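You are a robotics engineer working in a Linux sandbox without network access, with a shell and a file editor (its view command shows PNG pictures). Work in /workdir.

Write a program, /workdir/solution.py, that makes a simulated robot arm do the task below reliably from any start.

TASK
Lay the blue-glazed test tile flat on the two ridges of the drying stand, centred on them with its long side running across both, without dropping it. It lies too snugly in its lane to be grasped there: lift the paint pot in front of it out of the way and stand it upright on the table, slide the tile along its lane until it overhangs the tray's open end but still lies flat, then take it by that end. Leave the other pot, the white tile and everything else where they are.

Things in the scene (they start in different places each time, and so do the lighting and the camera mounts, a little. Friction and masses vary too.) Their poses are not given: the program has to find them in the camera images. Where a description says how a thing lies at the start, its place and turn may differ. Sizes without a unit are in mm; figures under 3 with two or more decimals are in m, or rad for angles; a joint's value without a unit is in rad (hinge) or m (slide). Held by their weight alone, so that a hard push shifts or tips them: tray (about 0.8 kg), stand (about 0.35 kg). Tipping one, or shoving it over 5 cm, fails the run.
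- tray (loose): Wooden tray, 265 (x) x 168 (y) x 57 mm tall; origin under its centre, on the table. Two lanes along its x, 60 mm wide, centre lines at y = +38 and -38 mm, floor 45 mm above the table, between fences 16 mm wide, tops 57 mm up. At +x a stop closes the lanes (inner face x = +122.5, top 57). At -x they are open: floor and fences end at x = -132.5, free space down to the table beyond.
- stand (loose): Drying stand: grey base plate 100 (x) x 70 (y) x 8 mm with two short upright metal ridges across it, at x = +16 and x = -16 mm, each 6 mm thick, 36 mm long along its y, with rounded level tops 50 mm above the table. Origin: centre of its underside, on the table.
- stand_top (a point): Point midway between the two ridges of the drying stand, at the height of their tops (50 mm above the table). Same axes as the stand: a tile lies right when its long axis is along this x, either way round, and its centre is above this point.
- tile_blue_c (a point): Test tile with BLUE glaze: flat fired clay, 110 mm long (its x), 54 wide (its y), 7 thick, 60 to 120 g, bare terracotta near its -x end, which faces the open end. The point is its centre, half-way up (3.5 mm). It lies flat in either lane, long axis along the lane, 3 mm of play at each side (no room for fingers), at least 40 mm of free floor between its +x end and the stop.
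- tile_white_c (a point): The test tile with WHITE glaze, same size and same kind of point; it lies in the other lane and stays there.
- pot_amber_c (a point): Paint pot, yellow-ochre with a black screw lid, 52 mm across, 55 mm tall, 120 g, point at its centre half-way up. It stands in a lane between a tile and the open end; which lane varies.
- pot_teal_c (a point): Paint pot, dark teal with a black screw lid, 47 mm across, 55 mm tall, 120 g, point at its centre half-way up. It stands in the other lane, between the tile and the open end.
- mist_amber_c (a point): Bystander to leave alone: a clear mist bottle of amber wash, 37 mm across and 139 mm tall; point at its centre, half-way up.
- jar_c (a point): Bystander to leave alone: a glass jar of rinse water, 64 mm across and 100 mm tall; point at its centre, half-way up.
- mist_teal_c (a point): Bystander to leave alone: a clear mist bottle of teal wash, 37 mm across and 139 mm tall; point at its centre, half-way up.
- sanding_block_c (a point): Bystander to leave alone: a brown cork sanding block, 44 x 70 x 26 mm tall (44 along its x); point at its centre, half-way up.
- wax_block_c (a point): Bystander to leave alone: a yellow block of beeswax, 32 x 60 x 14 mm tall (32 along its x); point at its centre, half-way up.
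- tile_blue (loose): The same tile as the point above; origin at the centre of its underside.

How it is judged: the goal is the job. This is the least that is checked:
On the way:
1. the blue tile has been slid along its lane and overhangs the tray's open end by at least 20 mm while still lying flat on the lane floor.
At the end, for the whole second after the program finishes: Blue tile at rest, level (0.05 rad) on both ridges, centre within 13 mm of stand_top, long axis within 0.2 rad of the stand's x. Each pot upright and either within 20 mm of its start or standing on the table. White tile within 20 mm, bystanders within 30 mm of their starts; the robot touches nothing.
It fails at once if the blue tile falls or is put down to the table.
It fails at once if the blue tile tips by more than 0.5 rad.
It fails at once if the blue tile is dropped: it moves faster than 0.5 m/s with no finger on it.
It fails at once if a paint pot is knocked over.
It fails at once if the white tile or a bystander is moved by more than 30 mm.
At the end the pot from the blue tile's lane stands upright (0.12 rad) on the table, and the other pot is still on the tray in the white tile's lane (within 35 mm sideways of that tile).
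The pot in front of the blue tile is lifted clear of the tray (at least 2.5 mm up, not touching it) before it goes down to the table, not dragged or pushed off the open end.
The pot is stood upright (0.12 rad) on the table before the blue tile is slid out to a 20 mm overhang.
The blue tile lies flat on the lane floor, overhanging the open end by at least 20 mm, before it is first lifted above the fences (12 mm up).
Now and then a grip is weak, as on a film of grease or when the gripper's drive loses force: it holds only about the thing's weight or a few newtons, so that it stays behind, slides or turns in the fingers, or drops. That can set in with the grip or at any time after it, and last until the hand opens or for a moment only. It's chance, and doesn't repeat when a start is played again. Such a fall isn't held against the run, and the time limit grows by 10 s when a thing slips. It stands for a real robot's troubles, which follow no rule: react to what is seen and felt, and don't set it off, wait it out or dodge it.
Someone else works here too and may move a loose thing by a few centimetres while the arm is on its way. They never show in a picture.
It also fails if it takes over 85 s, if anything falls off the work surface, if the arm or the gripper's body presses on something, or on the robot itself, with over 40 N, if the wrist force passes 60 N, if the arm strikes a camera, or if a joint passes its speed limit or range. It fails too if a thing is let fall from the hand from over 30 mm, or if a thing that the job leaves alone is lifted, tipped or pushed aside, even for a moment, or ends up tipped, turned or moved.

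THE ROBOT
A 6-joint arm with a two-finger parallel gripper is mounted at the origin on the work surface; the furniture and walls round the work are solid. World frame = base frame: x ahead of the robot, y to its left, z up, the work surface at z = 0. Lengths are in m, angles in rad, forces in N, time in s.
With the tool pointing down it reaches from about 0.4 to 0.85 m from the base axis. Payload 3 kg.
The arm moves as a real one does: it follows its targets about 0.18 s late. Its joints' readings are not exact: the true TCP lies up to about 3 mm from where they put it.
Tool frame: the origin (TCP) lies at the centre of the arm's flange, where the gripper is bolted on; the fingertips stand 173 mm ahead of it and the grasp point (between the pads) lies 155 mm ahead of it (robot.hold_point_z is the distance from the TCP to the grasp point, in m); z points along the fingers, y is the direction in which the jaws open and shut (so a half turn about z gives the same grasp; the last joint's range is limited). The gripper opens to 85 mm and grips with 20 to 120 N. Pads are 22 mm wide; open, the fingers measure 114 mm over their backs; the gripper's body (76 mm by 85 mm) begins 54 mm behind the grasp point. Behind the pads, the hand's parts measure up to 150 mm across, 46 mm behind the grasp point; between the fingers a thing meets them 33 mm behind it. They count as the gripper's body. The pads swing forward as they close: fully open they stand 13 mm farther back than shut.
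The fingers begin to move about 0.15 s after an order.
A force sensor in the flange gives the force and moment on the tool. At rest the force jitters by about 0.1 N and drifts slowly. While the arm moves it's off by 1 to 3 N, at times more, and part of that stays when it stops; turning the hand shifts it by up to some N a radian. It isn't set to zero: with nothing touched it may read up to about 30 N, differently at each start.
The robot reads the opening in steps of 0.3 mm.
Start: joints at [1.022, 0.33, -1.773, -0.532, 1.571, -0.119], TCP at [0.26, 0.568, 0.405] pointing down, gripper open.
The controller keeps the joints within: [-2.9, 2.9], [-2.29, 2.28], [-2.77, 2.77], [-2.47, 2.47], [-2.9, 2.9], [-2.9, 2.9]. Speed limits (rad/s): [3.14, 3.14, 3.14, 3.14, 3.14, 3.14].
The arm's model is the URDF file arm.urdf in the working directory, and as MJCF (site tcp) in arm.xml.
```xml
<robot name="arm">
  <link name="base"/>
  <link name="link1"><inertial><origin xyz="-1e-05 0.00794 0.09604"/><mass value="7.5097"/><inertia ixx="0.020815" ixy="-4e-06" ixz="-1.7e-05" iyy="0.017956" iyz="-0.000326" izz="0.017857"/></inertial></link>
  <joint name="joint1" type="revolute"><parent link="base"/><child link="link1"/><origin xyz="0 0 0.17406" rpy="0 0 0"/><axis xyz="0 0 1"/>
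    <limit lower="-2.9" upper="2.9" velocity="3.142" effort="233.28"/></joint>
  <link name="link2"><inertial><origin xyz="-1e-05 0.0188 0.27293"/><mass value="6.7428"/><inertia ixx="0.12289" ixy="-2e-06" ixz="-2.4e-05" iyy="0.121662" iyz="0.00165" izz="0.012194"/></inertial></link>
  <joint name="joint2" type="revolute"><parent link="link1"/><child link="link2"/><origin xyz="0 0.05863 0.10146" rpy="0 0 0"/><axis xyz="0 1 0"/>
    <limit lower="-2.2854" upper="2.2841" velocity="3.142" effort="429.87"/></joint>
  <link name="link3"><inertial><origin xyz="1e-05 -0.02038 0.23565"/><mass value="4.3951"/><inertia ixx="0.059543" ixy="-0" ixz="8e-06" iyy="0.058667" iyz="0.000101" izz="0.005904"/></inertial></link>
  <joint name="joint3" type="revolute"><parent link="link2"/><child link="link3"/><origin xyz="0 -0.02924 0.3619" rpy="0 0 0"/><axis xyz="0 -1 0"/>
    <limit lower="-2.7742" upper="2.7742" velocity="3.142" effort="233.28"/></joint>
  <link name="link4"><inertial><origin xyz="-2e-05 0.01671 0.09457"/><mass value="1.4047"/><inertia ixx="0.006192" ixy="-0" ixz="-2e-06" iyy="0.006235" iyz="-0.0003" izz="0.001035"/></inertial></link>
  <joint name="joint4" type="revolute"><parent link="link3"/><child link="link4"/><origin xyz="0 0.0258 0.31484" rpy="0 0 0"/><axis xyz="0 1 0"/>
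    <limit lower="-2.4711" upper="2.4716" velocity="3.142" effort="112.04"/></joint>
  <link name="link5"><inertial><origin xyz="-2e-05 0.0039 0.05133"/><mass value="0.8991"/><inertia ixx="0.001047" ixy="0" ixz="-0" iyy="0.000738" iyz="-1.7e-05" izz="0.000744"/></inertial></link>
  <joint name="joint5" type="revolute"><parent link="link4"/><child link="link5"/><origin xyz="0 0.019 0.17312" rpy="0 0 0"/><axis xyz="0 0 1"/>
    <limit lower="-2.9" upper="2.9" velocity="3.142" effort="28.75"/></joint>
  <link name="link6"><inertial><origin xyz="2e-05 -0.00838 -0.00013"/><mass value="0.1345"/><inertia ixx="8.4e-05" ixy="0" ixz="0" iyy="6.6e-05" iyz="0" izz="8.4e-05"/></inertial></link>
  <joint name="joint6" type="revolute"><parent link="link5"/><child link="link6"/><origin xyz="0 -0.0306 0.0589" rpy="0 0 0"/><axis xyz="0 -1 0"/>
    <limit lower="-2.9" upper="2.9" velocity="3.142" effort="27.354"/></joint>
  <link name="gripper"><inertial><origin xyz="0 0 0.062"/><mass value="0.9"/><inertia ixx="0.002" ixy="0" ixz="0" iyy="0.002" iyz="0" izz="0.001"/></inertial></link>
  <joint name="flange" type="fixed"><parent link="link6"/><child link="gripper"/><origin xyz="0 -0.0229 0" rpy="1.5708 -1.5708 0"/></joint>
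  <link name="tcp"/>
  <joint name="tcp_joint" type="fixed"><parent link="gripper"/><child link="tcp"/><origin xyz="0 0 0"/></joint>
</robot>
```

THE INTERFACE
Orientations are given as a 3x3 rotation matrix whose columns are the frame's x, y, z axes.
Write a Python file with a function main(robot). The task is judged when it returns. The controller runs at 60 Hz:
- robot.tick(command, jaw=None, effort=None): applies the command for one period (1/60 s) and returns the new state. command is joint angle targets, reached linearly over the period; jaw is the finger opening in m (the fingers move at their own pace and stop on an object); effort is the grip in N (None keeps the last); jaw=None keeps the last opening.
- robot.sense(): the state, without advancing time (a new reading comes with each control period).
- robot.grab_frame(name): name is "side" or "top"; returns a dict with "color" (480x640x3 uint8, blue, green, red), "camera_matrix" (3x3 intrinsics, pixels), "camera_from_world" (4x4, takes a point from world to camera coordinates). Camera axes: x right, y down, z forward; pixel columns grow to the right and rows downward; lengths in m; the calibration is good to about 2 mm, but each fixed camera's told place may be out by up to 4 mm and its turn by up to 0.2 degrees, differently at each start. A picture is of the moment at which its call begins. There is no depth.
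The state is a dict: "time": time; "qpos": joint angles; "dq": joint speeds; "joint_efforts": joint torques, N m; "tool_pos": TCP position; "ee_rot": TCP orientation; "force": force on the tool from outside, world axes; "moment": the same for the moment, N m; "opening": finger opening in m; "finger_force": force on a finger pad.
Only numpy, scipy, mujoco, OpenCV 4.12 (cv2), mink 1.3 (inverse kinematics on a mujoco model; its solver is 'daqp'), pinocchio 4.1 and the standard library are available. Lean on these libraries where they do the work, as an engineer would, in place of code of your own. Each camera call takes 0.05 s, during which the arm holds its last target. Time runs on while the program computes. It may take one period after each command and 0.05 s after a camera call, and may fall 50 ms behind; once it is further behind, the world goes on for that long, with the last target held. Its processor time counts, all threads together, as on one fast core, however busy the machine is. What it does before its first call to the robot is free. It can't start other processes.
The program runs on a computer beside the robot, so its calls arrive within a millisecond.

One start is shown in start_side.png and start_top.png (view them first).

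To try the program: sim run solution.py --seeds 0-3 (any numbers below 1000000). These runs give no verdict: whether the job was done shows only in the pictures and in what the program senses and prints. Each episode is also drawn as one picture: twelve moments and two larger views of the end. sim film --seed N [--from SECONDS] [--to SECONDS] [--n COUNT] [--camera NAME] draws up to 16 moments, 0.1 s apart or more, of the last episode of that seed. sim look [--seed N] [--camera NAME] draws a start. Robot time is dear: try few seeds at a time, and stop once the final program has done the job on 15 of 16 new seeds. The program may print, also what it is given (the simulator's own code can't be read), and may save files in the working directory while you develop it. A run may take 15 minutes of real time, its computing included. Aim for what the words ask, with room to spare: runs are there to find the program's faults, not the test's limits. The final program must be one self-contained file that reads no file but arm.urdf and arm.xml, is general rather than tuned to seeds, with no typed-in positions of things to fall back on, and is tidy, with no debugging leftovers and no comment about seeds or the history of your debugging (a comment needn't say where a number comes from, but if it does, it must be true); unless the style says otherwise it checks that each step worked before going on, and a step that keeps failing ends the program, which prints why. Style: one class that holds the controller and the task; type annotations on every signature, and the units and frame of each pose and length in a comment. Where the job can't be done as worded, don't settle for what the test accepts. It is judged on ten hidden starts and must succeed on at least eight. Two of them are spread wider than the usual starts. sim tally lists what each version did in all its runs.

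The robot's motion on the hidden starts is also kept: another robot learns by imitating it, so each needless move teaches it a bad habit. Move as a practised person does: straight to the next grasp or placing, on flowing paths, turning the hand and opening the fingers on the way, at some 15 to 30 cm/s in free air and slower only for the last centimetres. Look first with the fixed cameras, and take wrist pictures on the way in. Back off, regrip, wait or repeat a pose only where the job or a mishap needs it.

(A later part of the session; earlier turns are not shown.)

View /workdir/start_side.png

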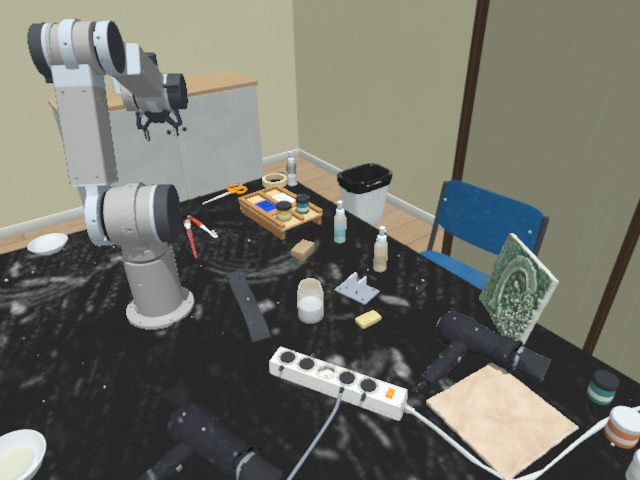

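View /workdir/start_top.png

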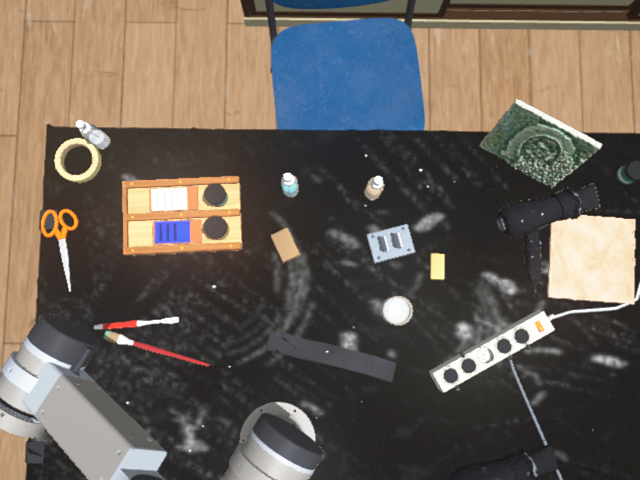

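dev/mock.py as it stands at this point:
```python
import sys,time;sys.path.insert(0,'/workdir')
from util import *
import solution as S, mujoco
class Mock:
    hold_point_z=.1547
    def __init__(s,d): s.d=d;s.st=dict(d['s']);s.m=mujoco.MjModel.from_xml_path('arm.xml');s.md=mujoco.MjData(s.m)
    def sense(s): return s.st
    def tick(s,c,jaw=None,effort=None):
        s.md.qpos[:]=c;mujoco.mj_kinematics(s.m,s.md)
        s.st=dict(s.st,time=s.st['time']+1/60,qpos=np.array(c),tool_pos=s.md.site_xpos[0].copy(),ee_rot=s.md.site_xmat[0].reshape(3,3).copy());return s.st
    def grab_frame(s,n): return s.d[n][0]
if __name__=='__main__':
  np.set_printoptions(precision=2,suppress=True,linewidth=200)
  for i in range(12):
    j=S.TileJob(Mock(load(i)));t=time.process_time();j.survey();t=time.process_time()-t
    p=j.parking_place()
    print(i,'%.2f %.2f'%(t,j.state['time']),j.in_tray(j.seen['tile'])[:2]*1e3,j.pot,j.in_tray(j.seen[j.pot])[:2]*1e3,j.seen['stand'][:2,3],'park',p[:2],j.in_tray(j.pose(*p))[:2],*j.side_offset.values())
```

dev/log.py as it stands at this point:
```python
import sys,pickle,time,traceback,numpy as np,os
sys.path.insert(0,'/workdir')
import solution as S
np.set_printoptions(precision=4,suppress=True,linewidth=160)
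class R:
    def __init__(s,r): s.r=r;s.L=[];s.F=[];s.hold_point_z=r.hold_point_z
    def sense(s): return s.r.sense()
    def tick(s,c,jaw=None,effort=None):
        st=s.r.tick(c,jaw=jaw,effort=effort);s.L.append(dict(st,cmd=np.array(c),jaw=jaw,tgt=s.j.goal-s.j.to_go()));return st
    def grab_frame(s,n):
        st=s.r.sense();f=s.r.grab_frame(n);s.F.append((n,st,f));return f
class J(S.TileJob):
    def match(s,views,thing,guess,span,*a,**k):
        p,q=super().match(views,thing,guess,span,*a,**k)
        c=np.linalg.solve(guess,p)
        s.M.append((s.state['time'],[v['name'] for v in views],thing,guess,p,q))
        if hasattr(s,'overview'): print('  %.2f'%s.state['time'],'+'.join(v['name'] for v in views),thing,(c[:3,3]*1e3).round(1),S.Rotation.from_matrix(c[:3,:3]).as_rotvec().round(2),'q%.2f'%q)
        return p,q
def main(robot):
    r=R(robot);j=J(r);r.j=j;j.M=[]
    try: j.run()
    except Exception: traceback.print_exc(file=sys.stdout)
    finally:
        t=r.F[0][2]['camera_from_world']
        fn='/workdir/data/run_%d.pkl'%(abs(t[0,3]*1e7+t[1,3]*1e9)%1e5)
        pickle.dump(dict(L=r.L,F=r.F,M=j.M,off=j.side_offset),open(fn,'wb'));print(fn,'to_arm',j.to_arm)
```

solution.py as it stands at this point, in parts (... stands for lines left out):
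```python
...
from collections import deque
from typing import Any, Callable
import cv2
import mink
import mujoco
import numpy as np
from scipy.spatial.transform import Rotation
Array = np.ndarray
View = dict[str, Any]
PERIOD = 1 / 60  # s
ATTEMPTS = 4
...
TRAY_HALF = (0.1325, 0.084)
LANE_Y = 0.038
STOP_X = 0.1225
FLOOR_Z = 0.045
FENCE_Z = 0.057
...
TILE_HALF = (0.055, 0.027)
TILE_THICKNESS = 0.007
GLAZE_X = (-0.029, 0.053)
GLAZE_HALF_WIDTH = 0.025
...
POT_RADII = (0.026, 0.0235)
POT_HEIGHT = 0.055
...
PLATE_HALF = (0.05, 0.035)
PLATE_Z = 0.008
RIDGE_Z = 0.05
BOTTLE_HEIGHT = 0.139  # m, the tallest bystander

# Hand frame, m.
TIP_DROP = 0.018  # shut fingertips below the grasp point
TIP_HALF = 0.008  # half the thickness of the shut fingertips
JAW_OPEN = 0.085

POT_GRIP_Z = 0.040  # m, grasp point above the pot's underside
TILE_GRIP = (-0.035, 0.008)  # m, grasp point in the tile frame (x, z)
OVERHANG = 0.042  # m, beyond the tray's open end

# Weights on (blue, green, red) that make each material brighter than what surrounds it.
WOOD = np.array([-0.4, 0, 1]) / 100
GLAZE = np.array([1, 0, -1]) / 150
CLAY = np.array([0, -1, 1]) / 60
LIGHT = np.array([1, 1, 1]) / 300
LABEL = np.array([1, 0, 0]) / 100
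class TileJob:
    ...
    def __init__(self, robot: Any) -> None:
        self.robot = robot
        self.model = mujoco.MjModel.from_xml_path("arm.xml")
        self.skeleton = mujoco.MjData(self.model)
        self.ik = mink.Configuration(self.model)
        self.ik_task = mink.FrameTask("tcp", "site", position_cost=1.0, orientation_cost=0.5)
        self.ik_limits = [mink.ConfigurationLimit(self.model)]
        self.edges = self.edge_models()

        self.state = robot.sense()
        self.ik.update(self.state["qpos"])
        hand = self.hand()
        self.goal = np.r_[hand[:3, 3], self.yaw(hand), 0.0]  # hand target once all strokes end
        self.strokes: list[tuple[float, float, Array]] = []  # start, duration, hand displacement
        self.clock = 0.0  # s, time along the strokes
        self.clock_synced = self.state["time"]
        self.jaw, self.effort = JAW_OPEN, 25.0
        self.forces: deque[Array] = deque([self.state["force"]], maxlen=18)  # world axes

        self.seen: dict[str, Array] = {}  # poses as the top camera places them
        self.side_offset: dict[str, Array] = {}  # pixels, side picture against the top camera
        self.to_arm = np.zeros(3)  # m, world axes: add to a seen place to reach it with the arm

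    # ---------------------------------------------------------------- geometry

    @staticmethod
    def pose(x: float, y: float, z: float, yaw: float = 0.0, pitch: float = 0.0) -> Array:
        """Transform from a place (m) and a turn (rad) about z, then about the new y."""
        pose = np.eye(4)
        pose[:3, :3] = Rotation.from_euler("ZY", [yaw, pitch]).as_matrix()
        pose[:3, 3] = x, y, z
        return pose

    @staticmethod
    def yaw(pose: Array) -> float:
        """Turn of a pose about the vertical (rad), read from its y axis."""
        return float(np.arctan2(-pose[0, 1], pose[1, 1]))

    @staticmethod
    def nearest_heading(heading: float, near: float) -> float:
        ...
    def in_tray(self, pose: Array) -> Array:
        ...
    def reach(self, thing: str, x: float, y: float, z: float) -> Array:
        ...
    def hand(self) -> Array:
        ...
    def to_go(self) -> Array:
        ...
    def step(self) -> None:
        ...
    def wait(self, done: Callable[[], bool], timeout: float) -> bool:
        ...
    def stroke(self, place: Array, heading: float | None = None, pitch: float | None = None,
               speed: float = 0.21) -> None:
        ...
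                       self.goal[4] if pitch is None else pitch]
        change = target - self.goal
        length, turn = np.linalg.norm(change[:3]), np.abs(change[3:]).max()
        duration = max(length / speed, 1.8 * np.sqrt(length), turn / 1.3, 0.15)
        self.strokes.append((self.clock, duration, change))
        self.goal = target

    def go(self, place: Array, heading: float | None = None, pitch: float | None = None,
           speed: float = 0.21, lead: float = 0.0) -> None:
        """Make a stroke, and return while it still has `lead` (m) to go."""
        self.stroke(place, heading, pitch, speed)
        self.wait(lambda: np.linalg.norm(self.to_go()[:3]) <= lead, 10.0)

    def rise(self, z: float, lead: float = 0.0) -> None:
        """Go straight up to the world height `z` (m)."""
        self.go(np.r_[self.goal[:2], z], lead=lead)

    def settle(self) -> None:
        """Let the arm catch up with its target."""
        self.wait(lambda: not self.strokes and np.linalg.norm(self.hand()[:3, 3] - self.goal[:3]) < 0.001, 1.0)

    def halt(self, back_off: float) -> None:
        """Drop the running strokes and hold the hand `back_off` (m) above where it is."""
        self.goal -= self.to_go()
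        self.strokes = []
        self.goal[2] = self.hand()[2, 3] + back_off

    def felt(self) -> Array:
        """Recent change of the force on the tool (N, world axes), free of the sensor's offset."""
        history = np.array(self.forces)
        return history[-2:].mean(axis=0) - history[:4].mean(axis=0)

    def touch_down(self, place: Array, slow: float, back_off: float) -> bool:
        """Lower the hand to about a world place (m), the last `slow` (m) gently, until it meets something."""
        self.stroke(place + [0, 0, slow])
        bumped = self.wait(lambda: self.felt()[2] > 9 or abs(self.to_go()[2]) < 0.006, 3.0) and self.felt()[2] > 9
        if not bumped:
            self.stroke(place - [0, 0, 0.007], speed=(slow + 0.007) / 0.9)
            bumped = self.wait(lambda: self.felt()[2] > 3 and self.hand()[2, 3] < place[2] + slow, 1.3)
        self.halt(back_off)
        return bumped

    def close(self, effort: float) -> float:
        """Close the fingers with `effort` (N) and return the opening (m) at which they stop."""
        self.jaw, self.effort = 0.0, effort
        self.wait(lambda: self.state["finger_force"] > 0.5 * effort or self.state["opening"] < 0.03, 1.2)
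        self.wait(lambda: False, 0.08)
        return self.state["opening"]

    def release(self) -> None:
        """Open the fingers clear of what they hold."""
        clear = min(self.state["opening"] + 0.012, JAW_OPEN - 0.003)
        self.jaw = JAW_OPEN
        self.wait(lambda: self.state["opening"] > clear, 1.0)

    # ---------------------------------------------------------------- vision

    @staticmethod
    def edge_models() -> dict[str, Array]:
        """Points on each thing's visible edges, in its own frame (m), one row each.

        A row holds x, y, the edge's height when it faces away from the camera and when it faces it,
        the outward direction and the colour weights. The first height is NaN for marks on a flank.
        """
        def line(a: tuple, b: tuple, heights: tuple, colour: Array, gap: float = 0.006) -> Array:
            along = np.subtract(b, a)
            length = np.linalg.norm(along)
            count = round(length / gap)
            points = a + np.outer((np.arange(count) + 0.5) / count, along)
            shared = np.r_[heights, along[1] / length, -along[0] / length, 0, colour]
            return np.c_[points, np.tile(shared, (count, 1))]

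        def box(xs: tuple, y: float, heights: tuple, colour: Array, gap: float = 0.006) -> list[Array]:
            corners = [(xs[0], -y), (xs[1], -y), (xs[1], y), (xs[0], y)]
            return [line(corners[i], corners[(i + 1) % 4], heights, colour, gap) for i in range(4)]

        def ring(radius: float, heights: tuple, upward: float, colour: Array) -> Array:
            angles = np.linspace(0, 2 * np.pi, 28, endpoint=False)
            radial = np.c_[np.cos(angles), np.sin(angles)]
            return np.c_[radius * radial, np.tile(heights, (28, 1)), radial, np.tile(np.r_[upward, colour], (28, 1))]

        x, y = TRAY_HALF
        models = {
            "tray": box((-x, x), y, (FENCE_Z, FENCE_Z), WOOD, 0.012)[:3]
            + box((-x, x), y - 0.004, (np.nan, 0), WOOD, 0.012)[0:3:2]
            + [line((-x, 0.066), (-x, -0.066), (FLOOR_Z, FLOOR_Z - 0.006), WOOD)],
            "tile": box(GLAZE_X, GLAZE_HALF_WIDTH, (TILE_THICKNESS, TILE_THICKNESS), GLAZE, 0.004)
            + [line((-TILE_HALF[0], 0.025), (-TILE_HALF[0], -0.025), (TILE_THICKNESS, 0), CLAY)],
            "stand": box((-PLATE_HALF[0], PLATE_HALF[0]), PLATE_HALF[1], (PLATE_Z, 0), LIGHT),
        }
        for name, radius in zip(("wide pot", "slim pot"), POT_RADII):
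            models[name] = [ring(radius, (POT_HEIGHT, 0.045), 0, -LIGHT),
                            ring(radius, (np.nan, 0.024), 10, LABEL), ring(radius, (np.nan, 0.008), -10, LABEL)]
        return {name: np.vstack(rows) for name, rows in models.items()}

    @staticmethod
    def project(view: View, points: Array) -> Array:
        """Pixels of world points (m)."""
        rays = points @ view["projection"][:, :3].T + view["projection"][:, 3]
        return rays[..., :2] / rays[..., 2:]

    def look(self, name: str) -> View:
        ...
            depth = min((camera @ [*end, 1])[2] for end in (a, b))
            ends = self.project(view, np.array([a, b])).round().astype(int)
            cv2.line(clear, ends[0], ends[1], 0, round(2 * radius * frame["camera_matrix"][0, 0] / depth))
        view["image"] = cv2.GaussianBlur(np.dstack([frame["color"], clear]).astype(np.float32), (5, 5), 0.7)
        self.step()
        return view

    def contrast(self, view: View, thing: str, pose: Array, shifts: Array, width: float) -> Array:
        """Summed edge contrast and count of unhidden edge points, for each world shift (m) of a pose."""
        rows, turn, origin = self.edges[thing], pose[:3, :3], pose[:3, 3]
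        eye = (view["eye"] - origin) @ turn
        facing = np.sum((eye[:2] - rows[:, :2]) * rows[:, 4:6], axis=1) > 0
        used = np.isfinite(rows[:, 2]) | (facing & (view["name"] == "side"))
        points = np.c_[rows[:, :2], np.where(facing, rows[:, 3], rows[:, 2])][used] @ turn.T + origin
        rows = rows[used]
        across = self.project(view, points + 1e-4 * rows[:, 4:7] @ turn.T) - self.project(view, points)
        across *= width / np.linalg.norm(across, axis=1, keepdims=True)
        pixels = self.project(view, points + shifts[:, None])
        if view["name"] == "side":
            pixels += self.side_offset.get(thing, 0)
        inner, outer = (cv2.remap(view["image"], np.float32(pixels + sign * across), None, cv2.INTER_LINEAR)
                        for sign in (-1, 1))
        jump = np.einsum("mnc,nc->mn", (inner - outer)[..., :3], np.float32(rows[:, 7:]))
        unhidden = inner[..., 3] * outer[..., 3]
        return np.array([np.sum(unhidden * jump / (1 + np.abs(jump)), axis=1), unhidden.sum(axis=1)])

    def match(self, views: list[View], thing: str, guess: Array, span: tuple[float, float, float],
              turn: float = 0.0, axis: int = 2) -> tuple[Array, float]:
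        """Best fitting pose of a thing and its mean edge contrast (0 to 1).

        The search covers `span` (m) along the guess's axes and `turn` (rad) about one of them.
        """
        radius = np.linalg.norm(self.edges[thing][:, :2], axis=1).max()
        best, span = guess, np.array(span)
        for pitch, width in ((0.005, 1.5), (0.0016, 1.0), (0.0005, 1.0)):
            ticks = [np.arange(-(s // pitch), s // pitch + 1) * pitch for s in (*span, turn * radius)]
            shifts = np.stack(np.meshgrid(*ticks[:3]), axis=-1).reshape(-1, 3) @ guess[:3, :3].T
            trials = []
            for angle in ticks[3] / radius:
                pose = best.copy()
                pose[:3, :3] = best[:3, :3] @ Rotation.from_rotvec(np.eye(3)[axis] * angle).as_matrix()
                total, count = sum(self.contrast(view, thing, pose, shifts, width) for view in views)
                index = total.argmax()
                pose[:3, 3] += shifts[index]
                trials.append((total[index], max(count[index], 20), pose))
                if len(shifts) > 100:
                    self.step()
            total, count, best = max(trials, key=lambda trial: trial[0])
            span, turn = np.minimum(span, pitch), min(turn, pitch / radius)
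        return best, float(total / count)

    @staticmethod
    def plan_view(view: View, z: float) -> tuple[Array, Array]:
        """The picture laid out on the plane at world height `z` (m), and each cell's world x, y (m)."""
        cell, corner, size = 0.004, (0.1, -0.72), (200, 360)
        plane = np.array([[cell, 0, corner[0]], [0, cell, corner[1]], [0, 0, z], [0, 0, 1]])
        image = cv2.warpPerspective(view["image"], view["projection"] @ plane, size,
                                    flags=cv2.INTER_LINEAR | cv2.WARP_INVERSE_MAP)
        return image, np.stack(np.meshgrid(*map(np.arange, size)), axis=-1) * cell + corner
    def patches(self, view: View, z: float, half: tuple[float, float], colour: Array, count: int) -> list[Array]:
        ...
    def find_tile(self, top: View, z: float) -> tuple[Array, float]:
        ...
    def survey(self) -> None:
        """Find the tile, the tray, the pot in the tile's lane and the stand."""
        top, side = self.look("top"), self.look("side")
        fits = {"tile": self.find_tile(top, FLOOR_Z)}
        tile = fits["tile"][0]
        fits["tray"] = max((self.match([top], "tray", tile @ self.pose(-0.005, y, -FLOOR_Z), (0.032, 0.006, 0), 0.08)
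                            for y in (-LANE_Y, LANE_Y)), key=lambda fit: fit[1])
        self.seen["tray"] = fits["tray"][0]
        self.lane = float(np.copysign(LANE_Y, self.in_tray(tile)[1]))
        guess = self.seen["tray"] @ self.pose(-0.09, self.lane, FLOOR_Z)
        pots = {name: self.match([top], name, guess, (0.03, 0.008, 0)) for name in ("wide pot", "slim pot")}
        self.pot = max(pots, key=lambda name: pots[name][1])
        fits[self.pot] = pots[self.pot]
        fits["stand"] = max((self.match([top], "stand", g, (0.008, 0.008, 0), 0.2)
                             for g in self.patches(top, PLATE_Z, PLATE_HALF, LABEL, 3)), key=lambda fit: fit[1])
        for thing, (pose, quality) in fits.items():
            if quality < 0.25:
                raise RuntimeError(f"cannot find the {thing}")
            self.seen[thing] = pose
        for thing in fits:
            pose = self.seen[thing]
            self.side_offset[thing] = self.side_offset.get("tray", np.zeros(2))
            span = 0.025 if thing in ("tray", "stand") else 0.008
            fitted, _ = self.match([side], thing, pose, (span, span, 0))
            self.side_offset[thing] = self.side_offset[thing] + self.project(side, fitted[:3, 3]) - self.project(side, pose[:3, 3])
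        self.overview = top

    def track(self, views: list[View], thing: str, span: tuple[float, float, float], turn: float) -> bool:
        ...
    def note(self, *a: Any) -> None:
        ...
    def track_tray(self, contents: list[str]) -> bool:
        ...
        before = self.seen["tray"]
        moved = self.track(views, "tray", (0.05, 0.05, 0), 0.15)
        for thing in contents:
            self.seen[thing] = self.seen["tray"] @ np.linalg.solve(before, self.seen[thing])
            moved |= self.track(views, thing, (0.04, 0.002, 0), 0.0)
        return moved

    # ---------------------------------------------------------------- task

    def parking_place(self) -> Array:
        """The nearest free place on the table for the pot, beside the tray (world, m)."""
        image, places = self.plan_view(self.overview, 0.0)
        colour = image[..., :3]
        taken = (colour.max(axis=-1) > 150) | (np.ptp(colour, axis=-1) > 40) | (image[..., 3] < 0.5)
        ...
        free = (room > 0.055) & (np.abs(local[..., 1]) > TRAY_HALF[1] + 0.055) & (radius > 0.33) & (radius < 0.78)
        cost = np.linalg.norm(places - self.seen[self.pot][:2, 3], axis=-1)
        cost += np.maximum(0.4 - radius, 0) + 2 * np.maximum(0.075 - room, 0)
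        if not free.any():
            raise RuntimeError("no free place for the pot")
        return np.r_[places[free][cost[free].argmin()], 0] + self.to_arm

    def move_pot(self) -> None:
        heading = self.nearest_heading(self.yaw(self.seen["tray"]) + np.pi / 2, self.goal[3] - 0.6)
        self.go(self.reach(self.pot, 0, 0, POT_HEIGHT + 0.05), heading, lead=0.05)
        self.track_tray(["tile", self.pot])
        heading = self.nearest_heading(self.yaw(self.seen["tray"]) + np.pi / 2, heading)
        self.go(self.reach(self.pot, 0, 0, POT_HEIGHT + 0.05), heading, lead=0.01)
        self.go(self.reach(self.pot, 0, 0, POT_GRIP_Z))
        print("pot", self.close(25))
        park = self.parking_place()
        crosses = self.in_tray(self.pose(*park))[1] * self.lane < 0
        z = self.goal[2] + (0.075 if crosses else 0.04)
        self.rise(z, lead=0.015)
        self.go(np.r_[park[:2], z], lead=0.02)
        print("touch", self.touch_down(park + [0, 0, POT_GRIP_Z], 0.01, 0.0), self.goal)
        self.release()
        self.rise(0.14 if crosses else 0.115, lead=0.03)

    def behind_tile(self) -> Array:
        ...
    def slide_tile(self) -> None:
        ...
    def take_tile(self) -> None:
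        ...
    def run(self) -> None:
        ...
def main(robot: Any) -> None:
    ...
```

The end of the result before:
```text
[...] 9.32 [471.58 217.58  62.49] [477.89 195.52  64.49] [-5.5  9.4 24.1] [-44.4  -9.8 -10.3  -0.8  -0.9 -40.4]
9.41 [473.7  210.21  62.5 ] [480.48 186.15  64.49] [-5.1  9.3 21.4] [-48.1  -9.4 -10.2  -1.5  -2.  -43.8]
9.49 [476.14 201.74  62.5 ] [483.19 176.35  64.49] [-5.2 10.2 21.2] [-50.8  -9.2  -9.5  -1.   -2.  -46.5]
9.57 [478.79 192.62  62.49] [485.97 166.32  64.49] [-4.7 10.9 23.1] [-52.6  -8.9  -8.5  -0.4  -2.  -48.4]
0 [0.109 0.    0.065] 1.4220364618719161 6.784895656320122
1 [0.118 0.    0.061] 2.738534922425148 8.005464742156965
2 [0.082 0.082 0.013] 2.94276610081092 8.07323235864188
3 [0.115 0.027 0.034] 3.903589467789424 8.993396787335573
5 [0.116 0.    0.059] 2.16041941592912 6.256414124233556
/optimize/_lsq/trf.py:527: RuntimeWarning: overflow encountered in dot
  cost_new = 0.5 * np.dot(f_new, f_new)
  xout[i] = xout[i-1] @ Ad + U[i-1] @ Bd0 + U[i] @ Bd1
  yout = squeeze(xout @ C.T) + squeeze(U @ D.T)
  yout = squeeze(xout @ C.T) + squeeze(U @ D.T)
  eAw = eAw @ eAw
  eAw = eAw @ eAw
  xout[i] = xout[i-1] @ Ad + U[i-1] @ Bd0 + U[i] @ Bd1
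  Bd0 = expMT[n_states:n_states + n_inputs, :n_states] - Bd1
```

```bash
cd /workdir; cat > dev/edit1.py <<'E'
s=open('solution.py').read()
def rep(a,b):
    global s
    assert s.count(a)==1,a
    s=s.replace(a,b)
def between(a,b,new):
    global s
    i=s.index(a);j=s.index(b,i) if b else len(s)
    s=s[:i]+new+s[j:]
rep('''TILE_GRIP = (-0.035, 0.008)  # m, grasp point in the tile frame (x, z)
OVERHANG = 0.042  # m, beyond the tray's open end
''','''TILE_GRIP_X = -0.037  # m, tile frame: grasp point on the overhanging end
TILE_GRIP_Z = 0.005  # m, tile frame: grasp point's height
OVERHANG = 0.040  # m beyond the tray's open end, aimed for
LEAST_OVERHANG = 0.034  # m, leaves room for the pads
HOVER_Z = 0.125  # m, world: grasp point's height with the fingertips above the pots
CARRY_Z = BOTTLE_HEIGHT + 0.045  # m, world: the same above every bystander
POT_EFFORT, TILE_EFFORT = 25.0, 60.0  # N
SEEN = 0.2  # least mean edge contrast at which a thing counts as seen
''')
rep('''self.jaw, self.effort = JAW_OPEN, 25.0''','''self.jaw, self.effort = JAW_OPEN, POT_EFFORT
        self.grip_width = 0.0  # m, opening on the thing last gripped''')
rep('''to reach it with the arm
''','''to reach it with the arm
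        self.overview: View = {}  # top picture of the untouched scene
        self.pot = ""  # edge model of the pot in the blue tile's lane
        self.lane = 0.0  # m, tray frame: y of the blue tile's lane
        self.held = np.eye(4)  # tile's pose in the hand frame
''')
between('    def go(self','    # ---------------------------------------------------------------- vision','''    def go(self, place: Array, heading: float | None = None, pitch: float | None = None, speed: float = 0.21,
           lead: float = 0.0, alarm: Callable[[], bool] = lambda: False) -> bool:
        """Make a stroke and return while it still has `lead` (m) to go; on `alarm` halt and return False."""
        self.stroke(place, heading, pitch, speed)
        self.wait(lambda: alarm() or np.linalg.norm(self.to_go()[:3]) <= lead, 10.0)
        if alarm():
            self.halt()
            return False
        return True

    def over(self, place: Array, z: float) -> Array:
        """The world point (m) at height `z` (m) over a place."""
        return np.r_[place[:2], z]

    def arrived(self, within: float) -> bool:
        """Whether the strokes are over and the hand is `within` (m) of their end."""
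        return not self.strokes and np.linalg.norm(self.hand()[:3, 3] - self.goal[:3]) < within

    def halt(self) -> None:
        """Drop the running strokes; the lagging arm comes to rest at the present target."""
        self.goal -= self.to_go()
        self.strokes = []

    def recoil(self, back_off: float) -> None:
        """Stop pressing down: aim `back_off` (m) above where the hand is."""
        self.halt()
        self.goal[2] = self.hand()[2, 3] + back_off

    def felt(self) -> Array:
        """Recent change of the force on the tool (N, world axes), free of the sensor's offset."""
        history = np.array(self.forces)
        return history[-2:].mean(axis=0) - history[:4].mean(axis=0)

    def bumped(self) -> bool:
        """Whether the hand has just come down hard on something."""
        return self.felt()[2] > 7

    def descend(self, place: Array) -> bool:
        """Lower the open hand to a world place (m); if it meets something, lift it off and return False."""
        self.stroke(place)
        self.wait(lambda: self.bumped() or self.arrived(0.005), 3.0)
        if self.bumped():
            self.recoil(0.005)
            return False
        return True

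    def touch_down(self, place: Array, slow: float, back_off: float = 0.0, pace: float = 0.018,
                   alarm: Callable[[], bool] = lambda: False) -> bool:
        """Lower the hand to about a world place (m) until it meets something, and tell whether it did.

        The last `slow` (m) go at a mean `pace` (m/s); it then aims `back_off` (m) above the contact.
        """
        def touching() -> bool:
            return self.bumped() or (self.felt()[2] > 3 and self.hand()[2, 3] < place[2] + slow)

        if self.goal[2] > place[2] + slow:
            self.stroke(place + [0, 0, slow])
            self.wait(lambda: alarm() or touching() or abs(self.to_go()[2]) < 0.004, 3.0)
        if not (alarm() or touching()):
            self.stroke(place - [0, 0, 0.006], speed=pace)
            self.wait(lambda: alarm() or touching() or self.arrived(0.001), 3.0)
        self.recoil(back_off)
        return touching()

    def grip(self, effort: float, width: float) -> bool:
        """Close the fingers with `effort` (N); tell whether they stop on a thing about `width` (m) wide."""
        self.jaw, self.effort = 0.0, effort
        self.wait(lambda: self.state["finger_force"] > 0.6 * effort or self.state["opening"] < width - 0.01, 0.9)
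        self.wait(lambda: False, 0.06)
        self.grip_width = self.state["opening"]
        return abs(self.grip_width - width) < 0.009 and not self.slipping()

    def dropped(self) -> bool:
        """Whether the fingers have closed past the thing they held."""
        return self.state["opening"] < self.grip_width - 0.006

    def slipping(self) -> bool:
        """Whether the grip has lost its force or its thing."""
        return self.dropped() or self.state["finger_force"] < 0.4 * self.effort

    def release(self) -> None:
        """Open the fingers clear of what they hold."""
        clear = min(max(self.state["opening"], self.grip_width) + 0.006, JAW_OPEN - 0.003)
        self.jaw = JAW_OPEN
        self.wait(lambda: self.state["opening"] > clear, 1.0)

    def put_back(self, place: Array) -> None:
        """Return a slipping thing to the world place (m) where it was gripped, and let go."""
        self.halt()
        if not self.dropped():
            self.touch_down(place + [0, 0, 0.005], 0.03, pace=0.05, alarm=self.dropped)
        self.release()

''')
rep('''            "stand": box(''','''            "tile back": box((-TILE_HALF[0], TILE_HALF[0]), TILE_HALF[1], (0, TILE_THICKNESS), CLAY),
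            "stand": box(''')
rep('''        rows, turn, origin = self.edges[thing], pose[:3, :3], pose[:3, 3]
        eye = (view["eye"] - origin) @ turn
''','''        turn, origin = pose[:3, :3], pose[:3, 3]
        eye = (view["eye"] - origin) @ turn
        rows = self.edges["tile back" if thing == "tile" and eye[2] < 0 else thing]
''')
rep('''    def contrast(self''','''    def riding(self, view: View) -> View:
        """The same picture with the hand frame in place of the world, to measure what moves with the hand."""
        hand = view["hand"].copy()
        hand[:3, 3] -= self.to_arm
        return view | {"projection": view["projection"] @ hand, "eye": (view["eye"] - hand[:3, 3]) @ hand[:3, :3]}

    def look_both(self) -> list[View]:
        """Take a picture with each camera."""
        return [self.look("top"), self.look("side")]

    def contrast(self''')
between('    def match(self','    @staticmethod\n    def plan_view','''    def match(self, views: list[View], thing: str, guess: Array, span: tuple[float, float, float],
              turn: float = 0.0, axis: int = 2, pivot_x: float = 0.0) -> tuple[Array, float]:
        """Best fitting pose of a thing and its mean edge contrast (at most 1).

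        The search covers `span` (m) along the guess's axes, and `turn` (rad) about one of them
        through the point at `pivot_x` (m) in the thing's frame.
        """
        radius = np.linalg.norm(self.edges[thing][:, :2] - [pivot_x, 0], axis=1).max()
        best, span = guess, np.array(span)
        for stride, width in ((0.005, 1.5), (0.0016, 1.0), (0.0005, 1.0)):  # m, pixels
            ticks = [np.arange(-(s // stride), s // stride + 1) * stride for s in (*span, turn * radius)]
            shifts = np.stack(np.meshgrid(*ticks[:3]), axis=-1).reshape(-1, 3) @ guess[:3, :3].T
            trials = []
            for angle in ticks[3] / radius:
                pose = best.copy()
                pose[:3, :3] = best[:3, :3] @ Rotation.from_rotvec(np.eye(3)[axis] * angle).as_matrix()
                pose[:3, 3] += pivot_x * (best[:3, 0] - pose[:3, 0])
                total, count = sum(self.contrast(view, thing, pose, shifts, width) for view in views)
                index = total.argmax()
                pose[:3, 3] += shifts[index]
                trials.append((total[index], max(count[index], 20), pose))
            if len(trials) * len(shifts) > 500:
                self.step()
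            total, count, best = max(trials, key=lambda trial: trial[0])
            span, turn = np.minimum(span, stride), min(turn, stride / radius)
        return best, float(total / count)

''')
rep('top, side = self.look("top"), self.look("side")','top, side = self.look_both()')
rep('quality < 0.25','quality < SEEN')
between('        for thing in fits:\n','    # ---------------------------------------------------------------- task','''        for thing in ("tray", "tile", self.pot, "stand"):
            pose, span = self.seen[thing], 0.025 if thing in ("tray", "stand") else 0.008
            self.side_offset[thing] = self.side_offset.get("tray", np.zeros(2))
            fitted, _ = self.match([side], thing, pose, (span, span, 0))
            pixels = self.project(side, np.array([pose[:3, 3], fitted[:3, 3]]))
            self.side_offset[thing] = self.side_offset[thing] + pixels[1] - pixels[0]
            if thing == "tray":
                # Across its line of sight the side camera is nearly as good as the top one: meet it part way.
                across = np.cross(pose[:3, 3] - side["eye"], [0, 0, 1])
                self.to_arm = 0.4 * across * (across @ (fitted[:3, 3] - pose[:3, 3])) / (across @ across)
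        self.overview = top

    def track(self, views: list[View], thing: str, span: tuple[float, float, float], turn: float = 0.0) -> bool:
        """Look for a thing round its last pose; adopt the new pose and say so if it has moved."""
        pose, quality = self.match(views, thing, self.seen[thing], span, turn)
        change = np.linalg.solve(self.seen[thing], pose)
        moved = quality > SEEN and (np.linalg.norm(change[:3, 3]) > 0.003 or abs(self.yaw(change)) > 0.04)
        if moved:
            self.seen[thing] = pose
        return moved

    def track_tray(self, contents: list[str]) -> bool:
        """Follow the tray and the things in the blue tile's lane; tell whether any has moved."""
        views, before = self.look_both(), self.seen["tray"]
        moved = self.track(views, "tray", (0.06, 0.06, 0), 0.25)
        for thing in contents:
            self.seen[thing] = self.seen["tray"] @ np.linalg.solve(before, self.seen[thing])
            moved |= self.track(views, thing, (0.04, 0.002 if thing == "tile" else 0.006, 0))
        return moved

    def tile_in_hand(self, views: list[View], droop: float) -> tuple[Array, float]:
        """The held tile's pose in the hand frame and its contrast, sought up to a `droop` (rad) about the pads."""
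        pivot = self.pose(np.linalg.inv(self.held)[0, 3], 0, 0)
        guess = self.held @ pivot @ self.pose(0, 0, 0, 0, droop / 2) @ np.linalg.inv(pivot)
        return self.match([self.riding(view) for view in views], "tile", guess, (0.011, 0.006, 0.011),
                          droop / 2 + 0.1, axis=1, pivot_x=pivot[0, 3])

''')
between('    def move_pot(self',None,'''    def approach(self, target: Callable[[], tuple[Array, float]], moved: Callable[[], bool], lead: float) -> None:
        """Head for a target (world place in m, heading in rad), looking again `lead` (m) before it."""
        for _ in range(ATTEMPTS):
            place, heading = target()
            self.go(place, self.nearest_heading(heading, self.goal[3]), lead=lead)
            if not moved():
                self.wait(lambda: np.linalg.norm(self.to_go()[:3]) < 0.012, 2.0)
                return
            lead = 0.005
        raise RuntimeError("the target keeps moving")

    def move_pot(self) -> bool:
        """Lift the pot out of the blue tile's lane and stand it on the table."""
        self.approach(lambda: (self.reach(self.pot, 0, 0, POT_HEIGHT + 0.045), self.across_lane()),
                      lambda: self.track_tray(["tile", self.pot]), 0.035)
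        start, park = self.reach(self.pot, 0, 0, POT_GRIP_Z), self.parking_place()
        if not self.descend(start):
            return False
        crosses = self.in_tray(self.pose(*park))[1] * self.lane < 0
        z = start[2] + (POT_HEIGHT + 0.03 if crosses else 0.046)
        if not (self.grip(POT_EFFORT, sum(POT_RADII)) and self.go(self.over(start, z), lead=0.012, alarm=self.slipping)):
            self.put_back(start)
            return False
        if self.go(self.over(park, z), lead=0.02, alarm=self.dropped):
            touched = self.touch_down(park + [0, 0, POT_GRIP_Z], 0.008, alarm=self.dropped)
        lost = self.dropped()
        self.release()
        if lost:
            return False
        self.go(self.over(park, HOVER_Z + (0.015 if crosses else -0.01)), lead=0.03)
        return True

    def across_lane(self) -> float:
        """Hand heading (rad, world) with the jaws travelling along the lane and the last joint near mid-range."""
        tray = self.seen["tray"]
        return self.nearest_heading(self.yaw(tray) + np.pi / 2, np.arctan2(tray[1, 3], tray[0, 3]))

    def overhang(self) -> float:
        """How far the tile's end stands out beyond the tray's open end (m)."""
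        return TILE_HALF[0] - TRAY_HALF[0] - self.in_tray(self.seen["tile"])[0]

    def behind_tile(self) -> Array:
        """World place (m) of the grasp point with the shut fingertips on the lane floor behind the tile."""
        rear = self.in_tray(self.seen["tile"])[0] + TILE_HALF[0]
        return self.reach("tray", min(rear + 0.024, (rear + STOP_X) / 2), self.lane, FLOOR_Z + TIP_DROP)

    def slide_tile(self) -> bool:
        """Push the tile along its lane with the shut fingertips until it overhangs."""
        self.jaw = 0.0
        self.approach(lambda: (self.over(self.behind_tile(), HOVER_Z - 0.015), self.across_lane()),
                      lambda: self.track_tray(["tile"]), 0.035)
        floor = self.behind_tile()
        touched = self.touch_down(floor, 0.005, back_off=0.003, pace=0.014)
        contact_z = self.goal[2] - 0.003
        if not touched or abs(contact_z - floor[2]) > 0.0045:
            return False
        self.to_arm[2] += contact_z - floor[2]
        self.wait(lambda: self.hand()[2, 3] > contact_z + 0.0012, 0.8)
        free = self.state["force"]

        def dragging() -> bool:
            return np.linalg.norm(np.median(np.array(self.forces)[-7:], axis=0) - free) > 6 and self.state["time"] > begun + 0.15

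        def stroke_end() -> Array:
            x = 2 * TILE_HALF[0] + TIP_HALF - TRAY_HALF[0] - OVERHANG
            return self.over(self.reach("tray", x, self.lane, 0), contact_z + 0.003)

        begun = self.state["time"]
        if not self.go(stroke_end(), speed=0.09, lead=0.04, alarm=dragging):
            return False
        # The tile now rests against the fingertips, which ties the cameras to the arm along the lane.
        views = self.look_both()
        hand = views[0]["hand"].copy()
        hand[:3, 3] -= self.to_arm
        expected = self.seen["tray"] @ self.pose(self.in_tray(hand)[0] - TIP_HALF - TILE_HALF[0], self.lane, FLOOR_Z)
        pose, quality = self.match([self.riding(view) for view in views], "tile", np.linalg.solve(hand, expected),
                                   (0.02, 0.004, 0), 0.06)
        error = self.in_tray(hand @ pose)[0] - self.in_tray(expected)[0]
        if quality < SEEN or abs(error) > 0.014:
            self.halt()
            return False
        self.to_arm -= error * self.seen["tray"][:3, 0]
        self.go(stroke_end(), alarm=dragging)
        self.wait(lambda: self.arrived(0.002), 0.6)
        x = self.in_tray(self.pose(*(self.hand()[:3, 3] - self.to_arm)))[0] - TIP_HALF - TILE_HALF[0]
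        self.seen["tile"] = self.seen["tray"] @ self.pose(x, self.lane, FLOOR_Z)
        self.go(self.over(self.goal[:3] + 0.008 * self.seen["tray"][:3, 0], HOVER_Z), lead=0.04)
        return True

    def take_tile(self) -> bool:
        """Grip the overhanging end across its width and lift the tile clear of the fences."""
        self.jaw = JAW_OPEN
        bearing = np.mean([np.arctan2(self.seen[t][1, 3], self.seen[t][0, 3]) for t in ("tile", "stand")])
        heading = self.nearest_heading(self.yaw(self.seen["tray"]), bearing)
        self.stroke(self.over(self.reach("tile", TILE_GRIP_X, 0, 0), HOVER_Z), heading)
        self.approach(lambda: (self.over(self.reach("tile", TILE_GRIP_X, 0, 0), HOVER_Z), self.yaw(self.seen["tray"])),
                      lambda: self.track_tray(["tile"]), 0.025)
        if self.overhang() < LEAST_OVERHANG:
            return False
        start = self.reach("tile", TILE_GRIP_X, 0, TILE_GRIP_Z)
        if not self.descend(start):
            return False
        self.held = self.pose(0, 0, 0, self.yaw(self.seen["tray"]) - self.goal[3]) @ self.pose(-TILE_GRIP_X, 0, -TILE_GRIP_Z)
        if self.grip(TILE_EFFORT, 2 * TILE_HALF[1]):
            self.stroke(start + [0, 0, 0.035], speed=0.07)
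            self.wait(lambda: self.slipping() or self.hand()[2, 3] > start[2] + 0.016, 1.5)
            if not self.slipping():
                pose, quality = self.tile_in_hand(self.look_both(), 0.4)
                if not self.slipping() and (quality < SEEN or -pose[2, 0] < 0.12):
                    return True
        self.put_back(start)
        return False

    def laying_target(self) -> Array:
        """Hand target that puts the held tile level and centred on the ridges."""
        tile_yaw = self.yaw(self.pose(*self.goal) @ self.held)
        tile = self.pose(*self.reach("stand", 0, 0, RIDGE_Z), self.nearest_heading(self.yaw(self.seen["stand"]), tile_yaw))
        hand = tile @ np.linalg.inv(self.held)
        return np.r_[hand[:3, 3], self.nearest_heading(self.yaw(hand), self.goal[3]), np.arctan2(-hand[2, 0], hand[2, 2])]

    def lay_tile(self) -> bool:
        """Carry the held tile over the bystanders and lay it on the ridges."""
        target = self.laying_target()
        if not (self.go(self.over(self.goal, CARRY_Z), lead=0.045, alarm=self.dropped)
                and self.go(self.over(target, CARRY_Z), target[3], lead=0.04, alarm=self.dropped)):
            self.look_both()
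            raise RuntimeError("dropped")
        views = self.look_both()
        self.track(views, "stand", (0.06, 0.06, 0), 0.4)
        self.tile_in_hand(views, 1.5)
        target = self.laying_target()
        self.go(self.over(target, CARRY_Z), target[3], lead=0.015)
        print("lay", self.touch_down(target[:3], 0.006), self.goal - target)
        self.look_both()
        self.release()
        self.go(self.over(self.goal, HOVER_Z + 0.02))
        views = self.look_both()
        self.match(views, "tile", self.seen["stand"] @ self.pose(0, 0, RIDGE_Z, round((self.yaw(self.pose(*self.goal) @ self.held) - self.yaw(self.seen["stand"])) / np.pi) * np.pi), (0.03, 0.03, 0), 0.3)
        self.match(views, "stand", self.seen["stand"], (0.03, 0.03, 0), 0.3)
        self.match(views, "tray", self.seen["tray"], (0.03, 0.03, 0), 0.1)
        return True

    def repeat(self, action: Callable[[], bool], failure: str) -> None:
        """Try an action until it works, lifting the hand clear between tries."""
        for _ in range(ATTEMPTS):
            if action():
                return
            print(f"{self.state['time']:.1f} s: {failure}")
            self.go(self.over(self.goal, max(self.goal[2], HOVER_Z + 0.015)), lead=0.01)
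        raise RuntimeError(f"{failure} in {ATTEMPTS} tries")

    def move_tile(self) -> bool:
        return (self.overhang() >= LEAST_OVERHANG or self.slide_tile()) and self.take_tile() and self.lay_tile()

    def run(self) -> None:
        self.survey()
        self.repeat(self.move_pot, "the pot was not moved to the table")
        self.repeat(self.move_tile, "the tile was not laid on the stand")


def main(robot: Any) -> None:
    TileJob(robot).run()
''')
open('solution.py','w').write(s)
E
python dev/edit1.py
sed -i "s/if hasattr(s,'overview'):/if s.overview:/" dev/log.py
python dev/mock.py | head -3; sim run dev/log.py --seeds 0-3
```

```text
0 0.17 0.03 [13.67 37.9 ] slim pot [-82.3  37.5] [ 0.46 -0.16] park [0.52 0.04] [-0.18 -0.14] [-1.56  1.28] [-1.69  0.34] [-1.78  0.49] [-1.8   0.25]
1 0.16 0.03 [ 10.6 -38. ] wide pot [-82.1 -36.9] [ 0.43 -0.43] park [0.64 0.11] [-0.08 -0.17] [2.72 1.2 ] [2.57 0.68] [ 1.76 -0.08] [3.67 0.76]
2 0.15 0.03 [ 11.2  -38.12] wide pot [-87.3 -36.9] [ 0.44 -0.36] park [ 0.56 -0.07] [-0.09 -0.17] [-1.62 -0.73] [-1.68 -1.38] [-2.36 -1.53] [-1.51 -1.35]
seed 0: ran (26.62 s, 0.53 s of it while the program computed)
  peaks (forces smoothed over 0.04 s; joint_speed as a share of its limit): {'wrist_N': 28.24, 'joint_speed': 0.71}
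  printed:
      2.02 top+side tray [-0.5 -0.   0. ] [0. 0. 0.] q0.38
      2.02 top+side tile [ 0.5 -1.   0. ] [0. 0. 0.] q0.37
      2.02 top+side slim pot [-0.5 -0.   0. ] [0. 0. 0.] q0.29
      7.59 top+side tray [-0.5 -0.   0. ] [0. 0. 0.] q0.36
      7.59 top+side tile [-1.1 -0.5  0. ] [0. 0. 0.] q0.42
      10.26 top+side tile [ 2.2 -3.7  0. ] [ 0.   -0.   -0.01] q0.42
      12.04 top+side tray [ 0. -0.  0.] [0. 0. 0.] q0.36
      12.04 top+side tile [-1.6 -3.1  0. ] [0. 0. 0.] q0.43
      12.30 top+side tray [ 0. -0.  0.] [0. 0. 0.] q0.38
      12.30 top+side tile [-0.5 -0.6  0. ] [0. 0. 0.] q0.47
      14.13 top+side tile [ 6.  -1.1 -1.2] [-0.   -0.07  0.  ] q0.39
    15.2 s: the tile was not laid on the stand
      15.88 top+side tray [ 0. -0.  0.] [0. 0. 0.] q0.41
      15.88 top+side tile [-3.9  0.5  0. ] [0. 0. 0.] q0.49
      16.10 top+side tray [-0.5 -0.   0. ] [0. 0. 0.] q0.40
      16.10 top+side tile [ 0.5 -0.   0. ] [0. 0. 0.] q0.50
      17.87 top+side tile [7.8 0.  0.5] [-0.   -0.08  0.  ] q0.44
    19.0 s: the tile was not laid on the stand
      19.62 top+side tray [-0.5 -0.   0. ] [0. 0. 0.] q0.42
      19.62 top+side tile [-0.   1.1  0. ] [0. 0. 0.] q0.49
      21.43 top+side tile [7.7 1.6 0.5] [-0.   -0.09  0.  ] q0.43
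      23.10 top+side stand [-1.   0.6  0. ] [ 0.    0.   -0.03] q0.22
      23.15 top+side tile [-4.4  1.1 24.6] [-0.   -0.73  0.  ] q0.45
    lay True [0.     0.     0.0006 0.     0.    ]
      25.28 top+side tile [1.6 0.6 0. ] [0.   0.   0.01] q0.45
      25.30 top+side stand [ 7.7 -0.   0. ] [0. 0. 0.] q0.23
      25.32 top+side tray [ 0. -0.  0.] [0.   0.   0.01] q0.42
    /workdir/data/run_89979.pkl to_arm [-0.0025 -0.0011 -0.0005]
seed 1: ran (19.39 s, 0.36 s of it while the program computed)
  peaks (forces smoothed over 0.04 s; joint_speed as a share of its limit): {'wrist_N': 23.77, 'joint_speed': 0.54}
  printed:
      2.70 top+side tray [ 0. -0.  0.] [ 0.  0. -0.] q0.40
      2.70 top+side tile [ 0. -0.  0.] [ 0.  0. -0.] q0.35
      2.70 top+side wide pot [0.  0.5 0. ] [ 0.  0. -0.] q0.21
      7.15 top+side tray [-1. -0.  0.] [0. 0. 0.] q0.37
      7.15 top+side tile [ 1.1 -0.   0. ] [ 0.  0. -0.] q0.43
      9.63 top+side tile [ 4.5 -3.7  0. ] [ 0. -0. -0.] q0.43
      11.43 top+side tray [ 0.5 -0.5  0. ] [ 0.    0.   -0.01] q0.35
      11.43 top+side tile [-2.1 -2.6  0. ] [ 0.  0. -0.] q0.44
      11.69 top+side tray [ 0.5 -0.   0. ] [ 0.    0.   -0.01] q0.35
      11.69 top+side tile [-0.5  1.   0. ] [ 0.  0. -0.] q0.42
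      13.53 top+side tile [ 1.9 -1.6  3.7] [-0.   -0.22  0.  ] q0.40
      15.86 top+side stand [ 0. -0.  0.] [ 0.  0. -0.] q0.38
      15.91 top+side tile [-8.9 -1.1 23.7] [-0.   -0.73  0.  ] q0.46
    lay True [0.     0.     0.0004 0.     0.    ]
      18.06 top+side tile [-1.1 -3.4  0. ] [0.   0.   0.03] q0.46
      18.07 top+side stand [-1.1 -0.5  0. ] [ 0.    0.   -0.01] q0.31
      18.09 top+side tray [ 0.  -0.5  0. ] [ 0.  0. -0.] q0.38
    /workdir/data/run_61612.pkl to_arm [ 0.0042 -0.006  -0.0005]
seed 2: ran (26.57 s, 0.56 s of it while the program computed)
  peaks (forces smoothed over 0.04 s; joint_speed as a share of its limit): {'wrist_N': 22.02, 'joint_speed': 0.52}
  printed:
      2.97 top+side tray [-0.5 -0.   0. ] [ 0.  0. -0.] q0.40
      2.97 top+side tile [-1.   0.5  0. ] [ 0.  0. -0.] q0.34
      2.97 top+side wide pot [-0.  0.  0.] [0. 0. 0.] q0.24
      7.47 top+side tray [0.  0.5 0. ] [0. 0. 0.] q0.37
      7.47 top+side tile [ 0.  -0.5  0. ] [ 0.  0. -0.] q0.49
      9.93 top+side tile [ 4.5 -3.7  0. ] [-0.    0.   -0.01] q0.42
      11.71 top+side tray [ 1. -0.  0.] [ 0.    0.   -0.01] q0.37
      11.71 top+side tile [-2.9 -3.1  0. ] [0. 0. 0.] q0.48
      11.99 top+side tray [ 0.5 -0.5  0. ] [ 0.    0.   -0.01] q0.38
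      11.99 top+side tile [-0.5 -0.   0. ] [0. 0. 0.] q0.48
      13.81 top+side tile [ 1.6 -1.1 -0.3] [ 0.   -0.01 -0.  ] q0.53
    14.9 s: the tile was not laid on the stand
      15.54 top+side tray [ 0.5 -0.5  0. ] [ 0.  0. -0.] q0.39
      15.54 top+side tile [0.5 1.1 0. ] [0. 0. 0.] q0.50
      17.36 top+side tile [ 2.1 -0.5  0. ] [-0.   -0.01 -0.  ] q0.52
    18.4 s: the tile was not laid on the stand
      19.09 top+side tray [ 0.5 -0.5  0. ] [ 0.  0. -0.] q0.39
      19.09 top+side tile [0.5 1.6 0. ] [0. 0. 0.] q0.49
      20.91 top+side tile [ 2.3  0.  -0.5] [-0.    0.01 -0.  ] q0.51
    22.0 s: the tile was not laid on the stand
      22.64 top+side tray [ 0.5 -0.5  0. ] [ 0.  0. -0.] q0.39
      22.64 top+side tile [1.1 2.6 0. ] [0. 0. 0.] q0.49
    24.8 s: the tile was not laid on the stand
    Traceback (most recent call last):
      File "/workdir/dev/log.py", line 21, in main
        try: j.run()
             ~~~~~^^
      File "/workdir/solution.py", line 666, in run
        self.repeat(self.move_tile, "the tile was not laid on the stand")
        ~~~~~~~~~~~^^^^^^^^^^^^^^^^^^^^^^^^^^^^^^^^^^^^^^^^^^^^^^^^^^^^^^
      File "/workdir/solution.py", line 658, in repeat
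        raise RuntimeError(f"{failure} in {ATTEMPTS} tries")
    RuntimeError: the tile was not laid on the stand in 4 tries
    /workdir/data/run_53104.pkl to_arm [-0.0028 -0.0034 -0.0005]
seed 3: ran (25.27 s, 0.47 s of it while the program computed)
  peaks (forces smoothed over 0.04 s; joint_speed as a share of its limit): {'wrist_N': 32.26, 'joint_speed': 0.55}
  printed:
      2.87 top+side tray [ 0. -0.  0.] [ 0.  0. -0.] q0.36
      2.87 top+side tile [ 0. -0.  0.] [ 0.  0. -0.] q0.41
      2.87 top+side wide pot [ 0.  -1.1  0. ] [ 0.  0. -0.] q0.29
    5.4 s: the pot was not moved to the table
      5.90 top+side tray [-0.5 -0.   0. ] [ 0.  0. -0.] q0.37
      5.90 top+side tile [-0.5 -0.   0. ] [ 0.  0. -0.] q0.48
      5.90 top+side wide pot [-2.3 -0.5  0. ] [ 0.  0. -0.] q0.27
      10.31 top+side tray [ 0. -0.  0.] [ 0.  0. -0.] q0.34
      10.31 top+side tile [ 0.5 -0.5  0. ] [ 0.  0. -0.] q0.42
      13.16 top+side tile [-1.  -2.1  0. ] [-0.    0.    0.01] q0.46
      14.93 top+side tray [ 1.1 -0.6  0. ] [ 0.  0. -0.] q0.28
      14.93 top+side tile [-1.6 -1.6  0. ] [ 0.  0. -0.] q0.41
    17.1 s: the tile was not laid on the stand
      17.79 top+side tray [ 0.  -0.5  0. ] [ 0.  0. -0.] q0.30
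      17.79 top+side tile [0.  2.1 0. ] [ 0.  0. -0.] q0.40
      19.62 top+side tile [0.8 1.6 4.9] [-0.   -0.21  0.  ] q0.34
      21.69 top+side stand [ 0.5 -0.5  0. ] [ 0.    0.   -0.04] q0.29
      21.74 top+side tile [-10.3  -1.1  22.2] [ 0.   -0.64 -0.  ] q0.45
    lay True [0.     0.     0.0004 0.     0.    ]
      23.89 top+side tile [-1.6 -0.5  0. ] [ 0.    0.   -0.02] q0.39
      23.91 top+side stand [-1.1 -1.6  0. ] [ 0.    0.   -0.07] q0.21
      23.93 top+side tray [ 0.5 -0.5  0. ] [ 0.  0. -0.] q0.36
    /workdir/data/run_11611.pkl to_arm [-0.0003  0.0011 -0.0005]
seed 0 drawn, picture: /workdir/pics/film_18_0.png
seed 1 drawn, picture: /workdir/pics/film_18_1.png
seed 2 drawn, picture: /workdir/pics/film_18_2.png
seed 3 drawn, picture: /workdir/pics/film_18_3.png
4 run
```

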